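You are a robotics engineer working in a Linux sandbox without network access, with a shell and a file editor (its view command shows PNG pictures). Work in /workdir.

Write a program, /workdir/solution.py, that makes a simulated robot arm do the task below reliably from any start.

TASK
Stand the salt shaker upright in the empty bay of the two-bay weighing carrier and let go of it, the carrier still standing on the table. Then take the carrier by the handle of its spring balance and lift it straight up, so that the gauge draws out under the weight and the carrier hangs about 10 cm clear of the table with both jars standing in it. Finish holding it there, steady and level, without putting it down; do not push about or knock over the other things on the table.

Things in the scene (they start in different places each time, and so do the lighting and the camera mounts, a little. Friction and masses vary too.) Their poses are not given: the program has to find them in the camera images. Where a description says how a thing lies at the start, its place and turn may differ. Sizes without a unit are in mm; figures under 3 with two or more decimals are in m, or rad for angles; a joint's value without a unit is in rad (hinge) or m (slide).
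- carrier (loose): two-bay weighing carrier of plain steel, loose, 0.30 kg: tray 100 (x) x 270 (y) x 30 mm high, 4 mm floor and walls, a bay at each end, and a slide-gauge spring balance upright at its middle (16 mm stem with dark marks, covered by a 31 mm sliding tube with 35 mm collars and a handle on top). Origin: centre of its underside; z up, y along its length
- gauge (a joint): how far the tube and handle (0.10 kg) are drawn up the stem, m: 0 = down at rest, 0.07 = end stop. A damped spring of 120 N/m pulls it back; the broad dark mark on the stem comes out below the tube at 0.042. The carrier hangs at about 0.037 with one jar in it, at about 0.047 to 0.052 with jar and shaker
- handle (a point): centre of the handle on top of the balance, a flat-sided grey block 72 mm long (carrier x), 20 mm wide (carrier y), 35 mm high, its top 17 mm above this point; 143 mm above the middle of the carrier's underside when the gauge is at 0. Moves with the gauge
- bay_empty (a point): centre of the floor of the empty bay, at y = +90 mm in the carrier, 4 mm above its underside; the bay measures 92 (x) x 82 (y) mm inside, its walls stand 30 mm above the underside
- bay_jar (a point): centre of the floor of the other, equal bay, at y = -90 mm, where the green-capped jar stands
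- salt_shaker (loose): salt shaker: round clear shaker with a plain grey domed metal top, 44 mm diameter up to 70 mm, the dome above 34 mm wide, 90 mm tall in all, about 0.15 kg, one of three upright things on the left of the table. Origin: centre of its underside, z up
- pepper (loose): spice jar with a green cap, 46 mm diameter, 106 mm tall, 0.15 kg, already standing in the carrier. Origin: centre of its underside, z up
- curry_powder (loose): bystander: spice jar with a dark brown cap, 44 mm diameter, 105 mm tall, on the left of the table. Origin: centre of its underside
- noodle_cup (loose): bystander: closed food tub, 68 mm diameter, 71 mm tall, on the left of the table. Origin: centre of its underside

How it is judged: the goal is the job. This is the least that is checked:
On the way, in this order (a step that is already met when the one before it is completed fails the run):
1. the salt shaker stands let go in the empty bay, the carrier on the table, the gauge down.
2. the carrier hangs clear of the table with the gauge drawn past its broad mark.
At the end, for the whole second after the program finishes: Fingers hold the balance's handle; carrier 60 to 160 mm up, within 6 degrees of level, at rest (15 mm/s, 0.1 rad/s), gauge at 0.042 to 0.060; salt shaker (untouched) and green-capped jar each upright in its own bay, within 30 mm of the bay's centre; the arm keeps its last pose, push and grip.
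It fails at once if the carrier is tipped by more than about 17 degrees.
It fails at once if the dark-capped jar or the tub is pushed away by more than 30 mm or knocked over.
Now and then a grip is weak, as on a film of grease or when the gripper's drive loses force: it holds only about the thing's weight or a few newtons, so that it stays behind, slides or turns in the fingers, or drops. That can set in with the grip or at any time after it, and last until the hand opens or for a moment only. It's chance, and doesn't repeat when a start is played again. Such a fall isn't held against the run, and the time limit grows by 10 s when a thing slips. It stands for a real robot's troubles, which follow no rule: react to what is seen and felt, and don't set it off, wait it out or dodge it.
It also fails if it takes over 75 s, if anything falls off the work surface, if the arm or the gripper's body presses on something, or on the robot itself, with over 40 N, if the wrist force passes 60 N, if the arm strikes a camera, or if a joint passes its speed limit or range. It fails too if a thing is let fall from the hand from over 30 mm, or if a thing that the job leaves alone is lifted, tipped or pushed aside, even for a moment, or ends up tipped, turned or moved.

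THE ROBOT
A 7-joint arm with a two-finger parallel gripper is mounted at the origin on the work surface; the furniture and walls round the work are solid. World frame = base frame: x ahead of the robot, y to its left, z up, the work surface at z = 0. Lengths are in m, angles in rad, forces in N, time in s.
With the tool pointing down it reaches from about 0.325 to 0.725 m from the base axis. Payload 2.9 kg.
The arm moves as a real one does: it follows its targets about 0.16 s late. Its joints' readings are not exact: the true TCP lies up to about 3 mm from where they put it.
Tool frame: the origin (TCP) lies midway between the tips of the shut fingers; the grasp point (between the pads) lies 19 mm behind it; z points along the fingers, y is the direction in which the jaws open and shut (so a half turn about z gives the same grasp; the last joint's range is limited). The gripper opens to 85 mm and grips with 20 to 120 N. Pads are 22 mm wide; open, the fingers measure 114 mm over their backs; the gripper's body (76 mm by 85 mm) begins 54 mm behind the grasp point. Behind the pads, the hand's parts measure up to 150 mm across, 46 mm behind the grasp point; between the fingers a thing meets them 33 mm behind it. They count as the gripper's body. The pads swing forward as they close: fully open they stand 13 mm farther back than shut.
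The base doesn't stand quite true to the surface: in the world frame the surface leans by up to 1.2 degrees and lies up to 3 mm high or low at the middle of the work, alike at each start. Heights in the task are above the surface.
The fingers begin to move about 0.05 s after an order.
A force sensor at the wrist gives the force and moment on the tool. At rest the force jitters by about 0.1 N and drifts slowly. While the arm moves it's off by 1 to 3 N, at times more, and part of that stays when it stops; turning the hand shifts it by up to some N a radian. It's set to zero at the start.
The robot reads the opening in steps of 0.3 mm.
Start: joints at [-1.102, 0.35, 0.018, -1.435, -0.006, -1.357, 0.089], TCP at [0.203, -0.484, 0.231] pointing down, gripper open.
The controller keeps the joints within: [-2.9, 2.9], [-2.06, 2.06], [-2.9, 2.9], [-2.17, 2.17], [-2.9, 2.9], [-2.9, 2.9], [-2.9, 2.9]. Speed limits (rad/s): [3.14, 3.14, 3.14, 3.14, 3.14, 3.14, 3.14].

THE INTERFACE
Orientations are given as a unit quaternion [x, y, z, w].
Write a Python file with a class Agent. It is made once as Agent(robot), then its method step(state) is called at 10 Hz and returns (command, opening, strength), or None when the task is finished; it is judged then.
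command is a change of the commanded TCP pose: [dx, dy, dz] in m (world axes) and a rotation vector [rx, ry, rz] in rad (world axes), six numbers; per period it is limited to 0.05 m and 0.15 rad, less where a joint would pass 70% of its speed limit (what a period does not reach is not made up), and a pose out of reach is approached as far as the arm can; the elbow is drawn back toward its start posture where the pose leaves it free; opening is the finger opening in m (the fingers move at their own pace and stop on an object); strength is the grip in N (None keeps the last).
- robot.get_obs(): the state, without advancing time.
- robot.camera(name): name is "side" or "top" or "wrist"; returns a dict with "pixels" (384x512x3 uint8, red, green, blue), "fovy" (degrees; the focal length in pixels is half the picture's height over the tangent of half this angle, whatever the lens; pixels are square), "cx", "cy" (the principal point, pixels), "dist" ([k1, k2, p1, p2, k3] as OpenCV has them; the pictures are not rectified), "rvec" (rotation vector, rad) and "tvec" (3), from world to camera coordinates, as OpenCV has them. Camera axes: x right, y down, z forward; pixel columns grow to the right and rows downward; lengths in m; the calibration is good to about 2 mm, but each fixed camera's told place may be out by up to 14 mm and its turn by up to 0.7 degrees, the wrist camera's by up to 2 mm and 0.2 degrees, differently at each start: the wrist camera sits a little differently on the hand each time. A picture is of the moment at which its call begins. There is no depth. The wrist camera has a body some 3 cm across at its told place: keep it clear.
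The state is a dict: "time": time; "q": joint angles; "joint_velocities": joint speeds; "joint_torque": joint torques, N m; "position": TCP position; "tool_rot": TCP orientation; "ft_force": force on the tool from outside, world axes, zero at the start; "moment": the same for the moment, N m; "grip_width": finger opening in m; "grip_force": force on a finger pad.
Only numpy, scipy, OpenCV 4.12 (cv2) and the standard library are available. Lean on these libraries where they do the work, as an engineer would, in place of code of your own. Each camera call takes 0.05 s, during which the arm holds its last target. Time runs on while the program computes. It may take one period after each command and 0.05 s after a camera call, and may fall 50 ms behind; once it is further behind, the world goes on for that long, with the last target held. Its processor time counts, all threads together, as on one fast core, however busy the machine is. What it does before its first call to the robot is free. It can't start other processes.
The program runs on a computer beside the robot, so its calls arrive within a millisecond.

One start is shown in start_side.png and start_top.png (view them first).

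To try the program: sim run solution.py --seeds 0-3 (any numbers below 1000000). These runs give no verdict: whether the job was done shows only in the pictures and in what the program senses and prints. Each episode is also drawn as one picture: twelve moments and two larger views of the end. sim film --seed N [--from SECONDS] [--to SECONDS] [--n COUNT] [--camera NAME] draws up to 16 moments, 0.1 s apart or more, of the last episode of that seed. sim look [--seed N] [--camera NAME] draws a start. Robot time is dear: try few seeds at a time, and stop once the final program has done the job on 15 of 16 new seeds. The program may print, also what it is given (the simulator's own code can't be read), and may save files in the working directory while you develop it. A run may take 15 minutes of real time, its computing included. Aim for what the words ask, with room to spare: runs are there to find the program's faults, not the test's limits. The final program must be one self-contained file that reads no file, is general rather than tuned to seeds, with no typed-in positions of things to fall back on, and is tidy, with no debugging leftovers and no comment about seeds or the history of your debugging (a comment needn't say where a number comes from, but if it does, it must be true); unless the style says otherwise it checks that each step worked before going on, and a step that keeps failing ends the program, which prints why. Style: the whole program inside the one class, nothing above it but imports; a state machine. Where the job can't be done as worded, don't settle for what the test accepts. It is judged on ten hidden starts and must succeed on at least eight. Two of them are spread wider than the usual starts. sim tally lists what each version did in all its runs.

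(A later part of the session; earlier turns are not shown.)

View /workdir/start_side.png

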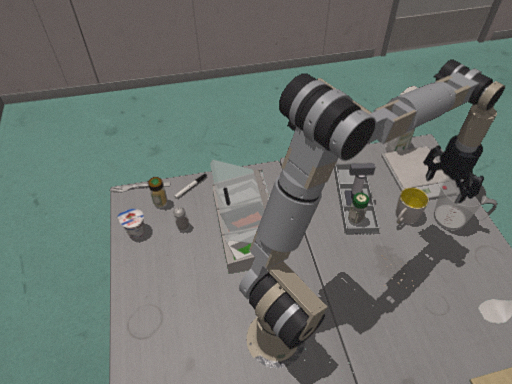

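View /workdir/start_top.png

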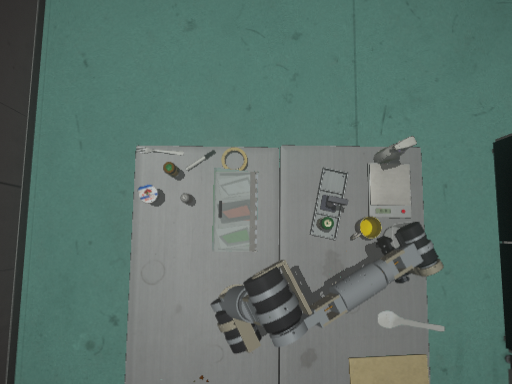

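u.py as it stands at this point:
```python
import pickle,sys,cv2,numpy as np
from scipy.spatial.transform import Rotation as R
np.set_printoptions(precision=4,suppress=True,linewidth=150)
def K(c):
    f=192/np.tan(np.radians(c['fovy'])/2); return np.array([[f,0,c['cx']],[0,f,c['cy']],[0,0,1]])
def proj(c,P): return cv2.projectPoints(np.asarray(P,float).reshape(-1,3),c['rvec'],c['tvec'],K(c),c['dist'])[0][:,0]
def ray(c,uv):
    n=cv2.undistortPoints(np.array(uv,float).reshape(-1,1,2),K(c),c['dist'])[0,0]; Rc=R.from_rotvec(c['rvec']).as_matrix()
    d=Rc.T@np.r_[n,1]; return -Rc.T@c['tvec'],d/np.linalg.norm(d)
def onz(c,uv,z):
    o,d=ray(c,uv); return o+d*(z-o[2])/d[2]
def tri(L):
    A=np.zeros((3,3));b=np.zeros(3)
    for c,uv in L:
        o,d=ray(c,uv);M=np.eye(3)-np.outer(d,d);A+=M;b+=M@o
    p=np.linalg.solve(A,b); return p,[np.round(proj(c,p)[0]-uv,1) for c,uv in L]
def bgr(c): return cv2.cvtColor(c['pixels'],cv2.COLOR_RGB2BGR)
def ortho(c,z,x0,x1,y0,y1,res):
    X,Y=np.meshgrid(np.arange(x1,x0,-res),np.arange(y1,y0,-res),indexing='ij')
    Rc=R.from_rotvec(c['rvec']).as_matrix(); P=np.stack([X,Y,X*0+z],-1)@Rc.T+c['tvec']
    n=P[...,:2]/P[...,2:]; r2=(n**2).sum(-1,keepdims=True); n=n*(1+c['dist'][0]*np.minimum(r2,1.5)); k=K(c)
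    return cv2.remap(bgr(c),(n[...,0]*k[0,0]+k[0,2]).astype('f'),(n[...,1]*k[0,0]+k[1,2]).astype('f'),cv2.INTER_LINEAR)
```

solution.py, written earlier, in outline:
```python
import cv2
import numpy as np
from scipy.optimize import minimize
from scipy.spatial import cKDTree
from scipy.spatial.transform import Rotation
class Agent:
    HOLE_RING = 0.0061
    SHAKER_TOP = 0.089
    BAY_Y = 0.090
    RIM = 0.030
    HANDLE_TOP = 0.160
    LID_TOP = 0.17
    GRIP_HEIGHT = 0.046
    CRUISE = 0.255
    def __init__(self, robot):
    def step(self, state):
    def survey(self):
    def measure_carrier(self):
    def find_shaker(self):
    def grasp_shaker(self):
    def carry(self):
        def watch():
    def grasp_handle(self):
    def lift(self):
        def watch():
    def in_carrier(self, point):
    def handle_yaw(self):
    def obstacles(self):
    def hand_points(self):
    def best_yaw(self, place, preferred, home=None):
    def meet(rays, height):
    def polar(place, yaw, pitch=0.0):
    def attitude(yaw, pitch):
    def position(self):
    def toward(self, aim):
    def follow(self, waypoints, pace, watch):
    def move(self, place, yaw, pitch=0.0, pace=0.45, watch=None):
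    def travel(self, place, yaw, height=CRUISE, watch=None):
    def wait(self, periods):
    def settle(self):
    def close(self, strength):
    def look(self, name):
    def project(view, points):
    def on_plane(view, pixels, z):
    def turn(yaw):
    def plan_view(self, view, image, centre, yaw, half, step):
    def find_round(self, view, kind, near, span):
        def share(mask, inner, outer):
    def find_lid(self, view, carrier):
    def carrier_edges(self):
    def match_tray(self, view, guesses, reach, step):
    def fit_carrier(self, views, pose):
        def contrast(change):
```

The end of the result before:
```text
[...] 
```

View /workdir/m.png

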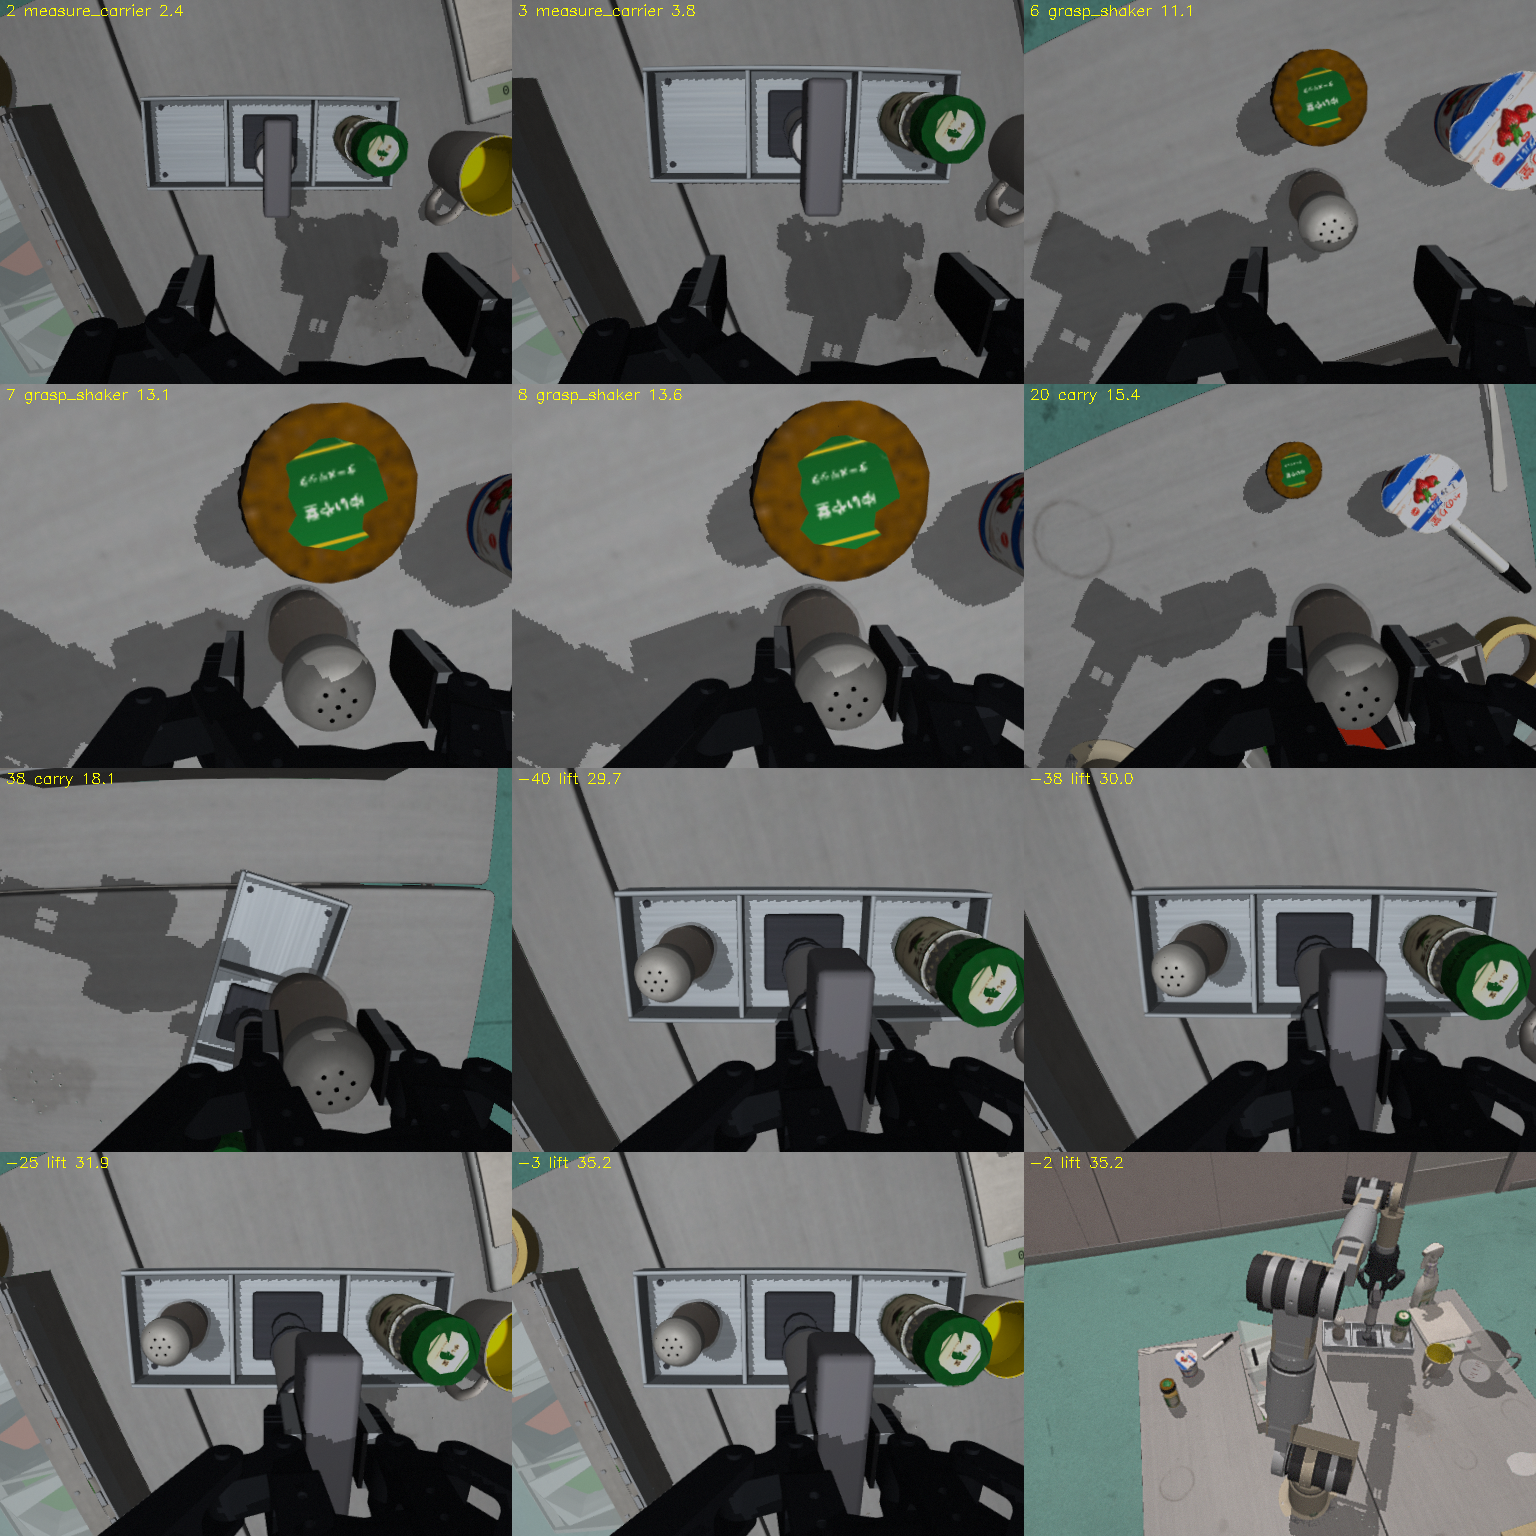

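```bash
cd /workdir; cat > t2.py <<'E'
from u import *
from solution import Agent
sh,log=pickle.load(open(f'd/r{sys.argv[1]}.pkl','rb'))
class Rb:
    def camera(s,n): return s.c
    def get_obs(s): return log[0]
a=Agent(Rb())
def V(c): a.robot.c=c; return a.look('x')
for i,c in enumerate(sh):
    if c['name']!='wrist': continue
    st=c['st']; Rt=R.from_quat(st['tool_rot']).as_matrix(); v=V(c)
    z=st['position'][2]+.043 if c['phase'] in('carry','grasp_shaker') else max(.093,st['position'][2]-.131+.093-.05)
    s=a.find_holes(v,z)
    print(i,c['phase'],round(st['time'],2),st['position'],'cam',(Rt.T@(v['eye']-st['position'])*1e3).round(1),None if s is None else (Rt.T@(s-st['position'])*1e3).round(1),st['ft_force'].round(1),round(st['grip_width'],4),round(st['grip_force']))
k=int(sys.argv[2])
for i in (k,k+1,k+2,-3,-4): 
    v=V(sh[i]); st=sh[i]['st']; p=np.array(eval(sys.argv[3]))
    if i<0:p[2]+=.1
    q,s=a.fit_carrier([v],p); print(i,q,s,R.from_quat(st['tool_rot']).inv().apply(q[:3]-st['position']))
E
python3 t2.py 99532 45 "[0.3922,-0.2901,-0.0007,5.9698]"; python3 -c "
from u import *
sh,log=pickle.load(open('d/r99532.pkl','rb'))
for s in log:
  if 12.8<s['time']<14.3 or 27.5<s['time']<29: print(round(s['time'],2),s['position'],s['ft_force'].round(1),s['grip_width'],s['grip_force'])
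z=lambda c,x,y,w,h,k: cv2.resize(bgr(c)[y:y+h,x:x+w],None,fx=k,fy=k,interpolation=cv2.INTER_CUBIC)
cv2.imwrite('m.png',np.hstack([z(sh[46],100,110,130,130,6),z(sh[-2],290,140,130,130,6)]))
"
```

View /workdir/m.png

```text
2 measure_carrier 2.43 [ 0.3767 -0.2962  0.2736] cam [  74.1  -25.5 -143.2] None [0.8 0.4 0.1] 0.0849 0
3 measure_carrier 3.78 [ 0.3546 -0.2756  0.2029] cam [  74.1  -25.5 -143.2] None [0.8 0.5 0.2] 0.0849 0
4 find_shaker 7.03 [0.4091 0.2568 0.2732] cam [  74.1  -25.5 -143.2] [ -3.9 -33.3  87.9] [0.6 0.3 0. ] 0.0849 0
5 find_shaker 8.18 [0.3585 0.232  0.2529] cam [  74.1  -25.5 -143.2] [ 31.8 -10.2  88. ] [0.5 0.2 0.1] 0.0849 0
6 grasp_shaker 11.12 [0.3583 0.2509 0.1295] cam [  74.1  -25.5 -143.2] None [ 0.4  0.5 -0. ] 0.0621 0
7 grasp_shaker 13.07 [0.3588 0.2507 0.0501] cam [  74.1  -25.5 -143.3] [  0.5   0.5 -43. ] [0.5 0.6 0.1] 0.0621 0
8 grasp_shaker 13.62 [0.3586 0.2502 0.0501] cam [  74.2  -25.5 -143.2] [ -4.2  -1.8 -43. ] [0.8 0.9 6.3] 0.0339 39
9 carry 13.78 [0.3586 0.2503 0.0502] cam [  74.1  -25.5 -143.2] [  1.   -0.2 -43. ] [0.7 0.7 5.2] 0.0339 39
10 carry 13.93 [0.3583 0.2502 0.0504] cam [  74.1  -25.5 -143.3] None [ 0.7  0.7 -1.4] 0.0339 39
11 carry 14.07 [0.3573 0.2495 0.0553] cam [  74.1  -25.5 -143.2] None [ 0.6  0.2 -2.9] 0.0339 39
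12 carry 14.22 [0.3583 0.2505 0.0717] cam [  74.1  -25.5 -143.3] None [ 0.8  0.6 -2.7] 0.0339 39
13 carry 14.38 [0.3584 0.2511 0.095 ] cam [  74.1  -25.5 -143.3] None [ 0.5  0.3 -2.9] 0.0339 39
14 carry 14.53 [0.3583 0.2519 0.1244] cam [  74.1  -25.5 -143.2] None [ 1.5  1.3 -2.9] 0.0339 39
15 carry 14.68 [0.3579 0.2525 0.157 ] cam [  74.1  -25.5 -143.3] None [-0.1  0.7 -2.3] 0.0339 39
16 carry 14.82 [0.3582 0.2522 0.1892] cam [  74.1  -25.5 -143.3] None [ 0.5  1.3 -2.2] 0.0339 39
17 carry 14.97 [0.3581 0.2518 0.2167] cam [  74.1  -25.5 -143.3] [ -4.2  -1.8 -43. ] [ 0.3  1.2 -1.5] 0.0339 39
18 carry 15.12 [0.3583 0.2513 0.2369] cam [  74.1  -25.5 -143.2] None [ 0.6  1.  -1.1] 0.0339 39
19 carry 15.28 [0.3603 0.2493 0.2489] cam [  74.1  -25.5 -143.2] None [ 0.6  1.1 -0.8] 0.0339 39
20 carry 15.43 [0.3642 0.2449 0.2536] cam [  74.1  -25.5 -143.2] None [-0.1  2.  -1.6] 0.0339 39
21 carry 15.57 [0.3726 0.2331 0.2563] cam [  74.1  -25.5 -143.3] [ -2.    8.7 -43. ] [ 0.   1.  -0.8] 0.0339 39
22 carry 15.72 [0.3843 0.2158 0.2581] cam [  74.1  -25.5 -143.3] None [-0.1  2.3 -1.8] 0.0339 39
23 carry 15.88 [0.3988 0.1916 0.2583] cam [  74.1  -25.5 -143.3] [ -4.2  -1.8 -43. ] [ 1.1  0.9 -1.1] 0.0339 39
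24 carry 16.02 [0.4139 0.1622 0.2584] cam [  74.2  -25.5 -143.2] [ -0.1  -6.  -43. ] [ 0.3 -0.1 -1.5] 0.0339 39
25 carry 16.18 [0.4289 0.1258 0.2584] cam [  74.1  -25.5 -143.2] [ -0.1  -6.  -43. ] [ 0.7  0.9 -2.2] 0.0339 39
26 carry 16.32 [0.4414 0.0854 0.2583] cam [  74.1  -25.5 -143.2] None [-0.4  0.7 -1.1] 0.0339 39
27 carry 16.48 [0.4507 0.0397 0.2583] cam [  74.1  -25.5 -143.2] None [ 0.8  0.3 -1.7] 0.0339 39
28 carry 16.62 [ 0.4551 -0.0058  0.2583] cam [  74.2  -25.5 -143.2] None [ 0.7  0.6 -1.5] 0.0339 39
29 carry 16.77 [ 0.455  -0.0501  0.2583] cam [  74.1  -25.5 -143.3] None [-0.2  1.1 -1.9] 0.0339 39
30 carry 16.93 [ 0.4507 -0.093   0.2583] cam [  74.2  -25.5 -143.2] [ -4.1  -1.8 -43. ] [ 1.3 -0.6 -1.7] 0.0339 39
31 carry 17.07 [ 0.4434 -0.1292  0.2583] cam [  74.1  -25.5 -143.3] None [ 0.6  1.2 -0.7] 0.0339 39
32 carry 17.23 [ 0.4356 -0.1587  0.2583] cam [  74.1  -25.5 -143.2] None [-0.1 -0.2 -0.9] 0.0339 39
33 carry 17.38 [ 0.4285 -0.1804  0.2583] cam [  74.1  -25.5 -143.3] None [ 1.   1.3 -1.8] 0.0339 39
34 carry 17.52 [ 0.4229 -0.1948  0.2578] cam [  74.1  -25.5 -143.2] None [ 0.9  1.  -1.4] 0.0339 39
35 carry 17.68 [ 0.421  -0.2031  0.2556] cam [  74.1  -25.5 -143.2] None [ 0.1 -0.2 -0.6] 0.0339 39
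36 carry 17.82 [ 0.4215 -0.2048  0.2454] cam [  74.1  -25.5 -143.3] [  1.2  -0.2 -43. ] [ 0.5  0.1 -0.9] 0.0339 39
37 carry 17.98 [ 0.4207 -0.2043  0.2265] cam [  74.1  -25.5 -143.3] [  1.2  -0.2 -43. ] [ 0.6  0.6 -1.2] 0.0339 39
38 carry 18.12 [ 0.421  -0.2043  0.2015] cam [  74.1  -25.5 -143.2] [  1.2  -0.3 -43. ] [ 0.3  0.7 -0.2] 0.0339 39
39 carry 18.27 [ 0.4211 -0.2043  0.1713] cam [  74.1  -25.5 -143.2] [  1.2  -0.2 -43. ] [ 0.8  1.  -0.8] 0.0339 39
40 carry 18.43 [ 0.4211 -0.2042  0.1395] cam [  74.1  -25.5 -143.3] [  1.2  -0.2 -43. ] [ 0.6  0.9 -1. ] 0.0339 39
41 carry 18.57 [ 0.4209 -0.2042  0.1102] cam [  74.2  -25.5 -143.2] [  1.3  -0.2 -43. ] [ 1.6  0.3 -1.8] 0.0339 39
42 carry 18.73 [ 0.4206 -0.2041  0.0868] cam [  74.1  -25.5 -143.3] [  1.2  -0.2 -43. ] [ 0.6  0.8 -1.2] 0.0339 39
43 carry 18.88 [ 0.4203 -0.204   0.0714] cam [  74.1  -25.5 -143.2] [  1.2  -0.3 -43. ] [ 0.9  1.1 -1.6] 0.0339 39
44 carry 19.02 [ 0.4201 -0.2039  0.0639] cam [  74.1  -25.5 -143.3] [  1.2  -0.2 -43. ] [ 0.8  0.6 -1.6] 0.0339 39
45 grasp_handle 26.07 [ 0.392  -0.2901  0.199 ] cam [  74.1  -25.5 -143.3] [ 10.4 -84.8  88. ] [ 0.8  0.2 -0.2] 0.0621 0
46 grasp_handle 27.82 [ 0.3922 -0.29    0.1305] cam [  74.1  -25.5 -143.3] [  4.8 -88.7  37.5] [ 0.8  0.4 -0.2] 0.0499 0
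47 lift 28.48 [ 0.3919 -0.2906  0.1301] cam [  74.1  -25.5 -143.3] [  5.  -89.9  37. ] [-0.4  0.7  5.5] 0.019 79
48 lift 28.62 [ 0.392  -0.2906  0.1301] cam [  74.1  -25.5 -143.2] [  4.2 -90.8  37. ] [-0.3  0.5  4.9] 0.019 79
49 lift 28.77 [ 0.392  -0.2906  0.1301] cam [  74.1  -25.5 -143.2] [  4.6 -90.4  37.1] [ 0.4 -0.6  2. ] 0.019 79
50 lift 28.93 [ 0.3921 -0.2902  0.1303] cam [  74.1  -25.5 -143.3] [  4.7 -90.1  37.3] [ 0.4 -0.4 -1.2] 0.019 78
51 lift 29.07 [ 0.3922 -0.29    0.1315] cam [  74.1  -25.5 -143.3] [  4.8 -89.9  38.5] [ 1.1 -0.6 -1.5] 0.019 78
52 lift 29.23 [ 0.3921 -0.2897  0.1329] cam [  74.1  -25.5 -143.3] [  4.8 -89.9  39.9] [ 1.4 -0.6 -1.8] 0.019 78
53 lift 29.38 [ 0.391  -0.2889  0.1345] cam [  74.1  -25.5 -143.3] [  4.8 -90.   41.6] [ 0.9  0.2 -2.1] 0.019 78
54 lift 29.52 [ 0.3911 -0.2889  0.1381] cam [  74.1  -25.5 -143.3] [  4.8 -89.9  45.2] [ 0.2  0.9 -2.5] 0.019 78
55 lift 29.68 [ 0.3913 -0.2891  0.142 ] cam [  74.1  -25.5 -143.2] [  4.9 -89.8  49.1] [ 0.1  1.1 -2.9] 0.019 78
56 lift 29.82 [ 0.3916 -0.2895  0.1464] cam [  74.1  -25.5 -143.2] [  4.7 -89.9  53.4] [ 0.6  1.1 -3.1] 0.019 78
57 lift 29.98 [ 0.3918 -0.2898  0.1513] cam [  74.1  -25.5 -143.2] [  4.7 -89.8  58.3] [ 0.8  0.4 -3.9] 0.019 78
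58 lift 30.12 [ 0.392  -0.2899  0.1568] cam [  74.1  -25.5 -143.2] [  4.6 -89.9  63.8] [ 0.8  0.4 -4.9] 0.019 78
59 lift 30.27 [ 0.392  -0.2899  0.1629] cam [  74.1  -25.5 -143.2] [  4.6 -89.9  69.9] [ 0.5  0.2 -5.7] 0.019 78
60 lift 30.43 [ 0.3921 -0.2899  0.1695] cam [  74.1  -25.5 -143.2] [  4.5 -89.9  76.5] [ 1.2  0.6 -6.1] 0.019 78
61 lift 30.57 [ 0.3921 -0.2899  0.1765] cam [  74.1  -25.5 -143.2] [  4.4 -90.   83.6] [ 0.8  0.3 -7.2] 0.019 78
62 lift 30.73 [ 0.3922 -0.29    0.184 ] cam [  74.2  -25.5 -143.3] [  4.1 -90.3  88. ] [ 0.9  0.3 -7.5] 0.019 78
63 lift 30.88 [ 0.3923 -0.2901  0.1919] cam [  74.2  -25.5 -143.3] [  3.9 -90.5  88. ] [ 0.3 -0.3 -7.1] 0.019 78
64 lift 31.02 [ 0.3923 -0.2901  0.1999] cam [  74.1  -25.5 -143.2] [  3.8 -90.6  88. ] [ 0.8  0.  -7.1] 0.019 78
65 lift 31.18 [ 0.3923 -0.2901  0.2079] cam [  74.1  -25.5 -143.2] [  3.8 -90.6  88. ] [ 0.7  0.6 -6.8] 0.019 78
66 lift 31.32 [ 0.3923 -0.2901  0.2158] cam [  74.1  -25.5 -143.2] [  3.8 -90.6  88. ] [ 0.7  0.7 -7.2] 0.019 78
67 lift 31.48 [ 0.3923 -0.2901  0.2236] cam [  74.1  -25.5 -143.2] [  3.8 -90.6  88. ] [ 0.8  0.2 -7.2] 0.019 78
68 lift 31.62 [ 0.3923 -0.2901  0.2312] cam [  74.1  -25.5 -143.2] [  3.8 -90.6  88. ] [ 0.7 -0.2 -6.8] 0.019 78
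69 lift 31.77 [ 0.3923 -0.2901  0.2385] cam [  74.1  -25.5 -143.3] [  3.8 -90.6  88. ] [ 0.7 -0.  -7.2] 0.019 78
70 lift 31.93 [ 0.3923 -0.2901  0.2453] cam [  74.1  -25.5 -143.3] [  3.8 -90.6  88. ] [ 1.2  0.1 -6.9] 0.019 78
71 lift 32.08 [ 0.3923 -0.2901  0.2517] cam [  74.1  -25.5 -143.3] [  3.8 -90.6  88. ] [ 0.9  0.  -6.9] 0.019 78
72 lift 32.23 [ 0.3923 -0.2901  0.2575] cam [  74.1  -25.5 -143.2] [  3.8 -90.6  88. ] [ 0.8  0.2 -6.9] 0.019 78
73 lift 32.38 [ 0.3923 -0.2901  0.2627] cam [  74.1  -25.5 -143.2] [  3.8 -90.6  88. ] [ 0.4  0.6 -6.8] 0.019 78
74 lift 32.52 [ 0.3923 -0.2901  0.2672] cam [  74.1  -25.5 -143.3] [  3.9 -90.6  88. ] [ 0.7  0.2 -6.8] 0.019 78
75 lift 32.67 [ 0.3923 -0.2901  0.2711] cam [  74.1  -25.5 -143.2] [  3.8 -90.5  88. ] [ 0.7  0.3 -7. ] 0.019 78
76 lift 32.83 [ 0.3923 -0.2901  0.2742] cam [  74.1  -25.5 -143.3] [  3.8 -90.6  88. ] [ 0.7  0.5 -7. ] 0.019 78
77 lift 32.98 [ 0.3922 -0.2901  0.2767] cam [  74.2  -25.5 -143.3] [  3.8 -90.6  88. ] [ 0.6  0.4 -7.2] 0.019 78
78 lift 33.12 [ 0.3923 -0.2901  0.2785] cam [  74.1  -25.5 -143.2] [  3.8 -90.6  88. ] [ 0.4  0.6 -7. ] 0.019 78
79 lift 33.27 [ 0.3922 -0.2901  0.2798] cam [  74.1  -25.5 -143.2] [  3.8 -90.6  88. ] [ 0.6  0.3 -6.8] 0.019 78
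80 lift 33.42 [ 0.3923 -0.2901  0.2805] cam [  74.1  -25.5 -143.3] [  3.8 -90.5  88. ] [ 0.6  0.5 -7. ] 0.019 78
81 lift 33.58 [ 0.3923 -0.2901  0.2809] cam [  74.1  -25.5 -143.2] [  3.8 -90.6  88. ] [ 0.6  0.5 -6.9] 0.019 78
82 lift 33.73 [ 0.3922 -0.2901  0.281 ] cam [  74.1  -25.5 -143.3] [  3.8 -90.6  88. ] [ 0.6  0.5 -7. ] 0.019 78
83 lift 33.88 [ 0.3923 -0.2901  0.281 ] cam [  74.1  -25.5 -143.3] [  3.8 -90.5  88. ] [ 0.5  0.4 -7.1] 0.019 78
84 lift 34.02 [ 0.3923 -0.2901  0.2811] cam [  74.1  -25.5 -143.3] [  3.8 -90.6  88. ] [ 0.6  0.5 -7. ] 0.019 78
85 lift 34.17 [ 0.3924 -0.2901  0.2812] cam [  74.1  -25.5 -143.2] [  3.8 -90.5  88. ] [ 0.5  0.5 -7. ] 0.019 78
86 lift 34.33 [ 0.3924 -0.2902  0.2812] cam [  74.1  -25.5 -143.3] [  3.8 -90.6  88. ] [ 0.5  0.5 -6.9] 0.019 78
87 lift 34.48 [ 0.3924 -0.2902  0.2813] cam [  74.1  -25.5 -143.3] [  3.8 -90.5  88. ] [ 0.6  0.6 -6.9] 0.019 78
88 lift 34.62 [ 0.3925 -0.2902  0.2814] cam [  74.1  -25.5 -143.3] [  3.8 -90.6  88. ] [ 0.5  0.4 -7. ] 0.019 78
89 lift 34.77 [ 0.3925 -0.2903  0.2814] cam [  74.1  -25.5 -143.3] [  3.8 -90.6  88. ] [ 0.6  0.6 -6.9] 0.019 78
90 lift 34.92 [ 0.3926 -0.2903  0.2815] cam [  74.1  -25.5 -143.2] [  3.8 -90.5  88. ] [ 0.5  0.6 -6.8] 0.019 78
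91 lift 35.08 [ 0.3926 -0.2903  0.2815] cam [  74.1  -25.5 -143.3] [  3.8 -90.6  88. ] [ 0.6  0.6 -6.8] 0.019 78
92 lift 35.23 [ 0.3926 -0.2903  0.2816] cam [  74.1  -25.5 -143.2] [  3.8 -90.6  88. ] [ 0.6  0.5 -6.9] 0.019 78
45 [ 0.3922 -0.2901 -0.0007  5.9697] 0.843285858631134 [-0.0002 -0.0001  0.1997]
46 [ 0.3918 -0.2911  0.0007  5.9695] 0.7521173357963562 [-0.0001  0.0012  0.1298]
47 [ 0.3919 -0.2901 -0.0001  5.9702] 0.8012241721153259 [-0.0001 -0.0006  0.1302]
-3 [ 0.3926 -0.2896  0.1023  5.9691] 0.7065027952194214 [-0.0008 -0.0008  0.1792]
-4 [ 0.3926 -0.2896  0.1021  5.9693] 0.7095840573310852 [-0.0008 -0.0008  0.1795]
12.88 [0.3592 0.251  0.0505] [0.7 0.5 0. ] 0.062073 0.0
12.97 [0.359  0.2508 0.0503] [ 0.7  0.5 -0.1] 0.062073 0.0
13.07 [0.3588 0.2507 0.0501] [0.5 0.6 0.1] 0.062073 0.0
13.22 [0.3585 0.2504 0.0499] [0.4 0.6 0.1] 0.056133 0.0
13.32 [0.3584 0.2503 0.0498] [0.5 0.7 0. ] 0.041283 0.0
13.43 [0.3587 0.2503 0.0501] [0.5 1.7 9.1] 0.033858 39.32814909234736
13.53 [0.3586 0.2502 0.0501] [0.6 0.9 6.4] 0.033858 38.7809943506727
13.62 [0.3586 0.2502 0.0501] [0.8 0.9 6.3] 0.033858 38.80176543578273
13.78 [0.3586 0.2503 0.0502] [0.7 0.7 5.2] 0.033858 38.81706059910357
13.93 [0.3583 0.2502 0.0504] [ 0.7  0.7 -1.4] 0.033858 38.98382388695609
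14.07 [0.3573 0.2495 0.0553] [ 0.6  0.2 -2.9] 0.033858 38.9997560356278
14.22 [0.3583 0.2505 0.0717] [ 0.8  0.6 -2.7] 0.033858 38.99681111506652
27.52 [ 0.3925 -0.2897  0.1316] [ 1.   0.6 -0.4] 0.049896 0.0
27.62 [ 0.3924 -0.29    0.1312] [ 0.9  0.6 -0.1] 0.049896 0.0
27.73 [ 0.3923 -0.29    0.1308] [ 0.8  0.6 -0.2] 0.049896 0.0
27.82 [ 0.3922 -0.29    0.1305] [ 0.8  0.4 -0.2] 0.049896 0.0
27.98 [ 0.3921 -0.29    0.1302] [ 0.8  0.4 -0.5] 0.044253 0.0
28.07 [ 0.392 -0.29   0.13 ] [ 0.8  0.4 -0.6] 0.029106 0.0
28.18 [ 0.3919 -0.2905  0.1301] [0.3 0.  6.2] 0.019008 79.56108927726746
28.27 [ 0.392  -0.2906  0.1301] [-0.3  0.5  4.8] 0.019008 79.4328510761261
28.38 [ 0.392  -0.2906  0.1301] [-0.4  1.   5.5] 0.019008 79.41301703453064
28.48 [ 0.3919 -0.2906  0.1301] [-0.4  0.7  5.5] 0.019008 79.4126307964325
28.62 [ 0.392  -0.2906  0.1301] [-0.3  0.5  4.9] 0.019008 79.40654397010803
28.77 [ 0.392  -0.2906  0.1301] [ 0.4 -0.6  2. ] 0.019008 78.98255109786987
28.93 [ 0.3921 -0.2902  0.1303] [ 0.4 -0.4 -1.2] 0.019008 78.39403510093689
```

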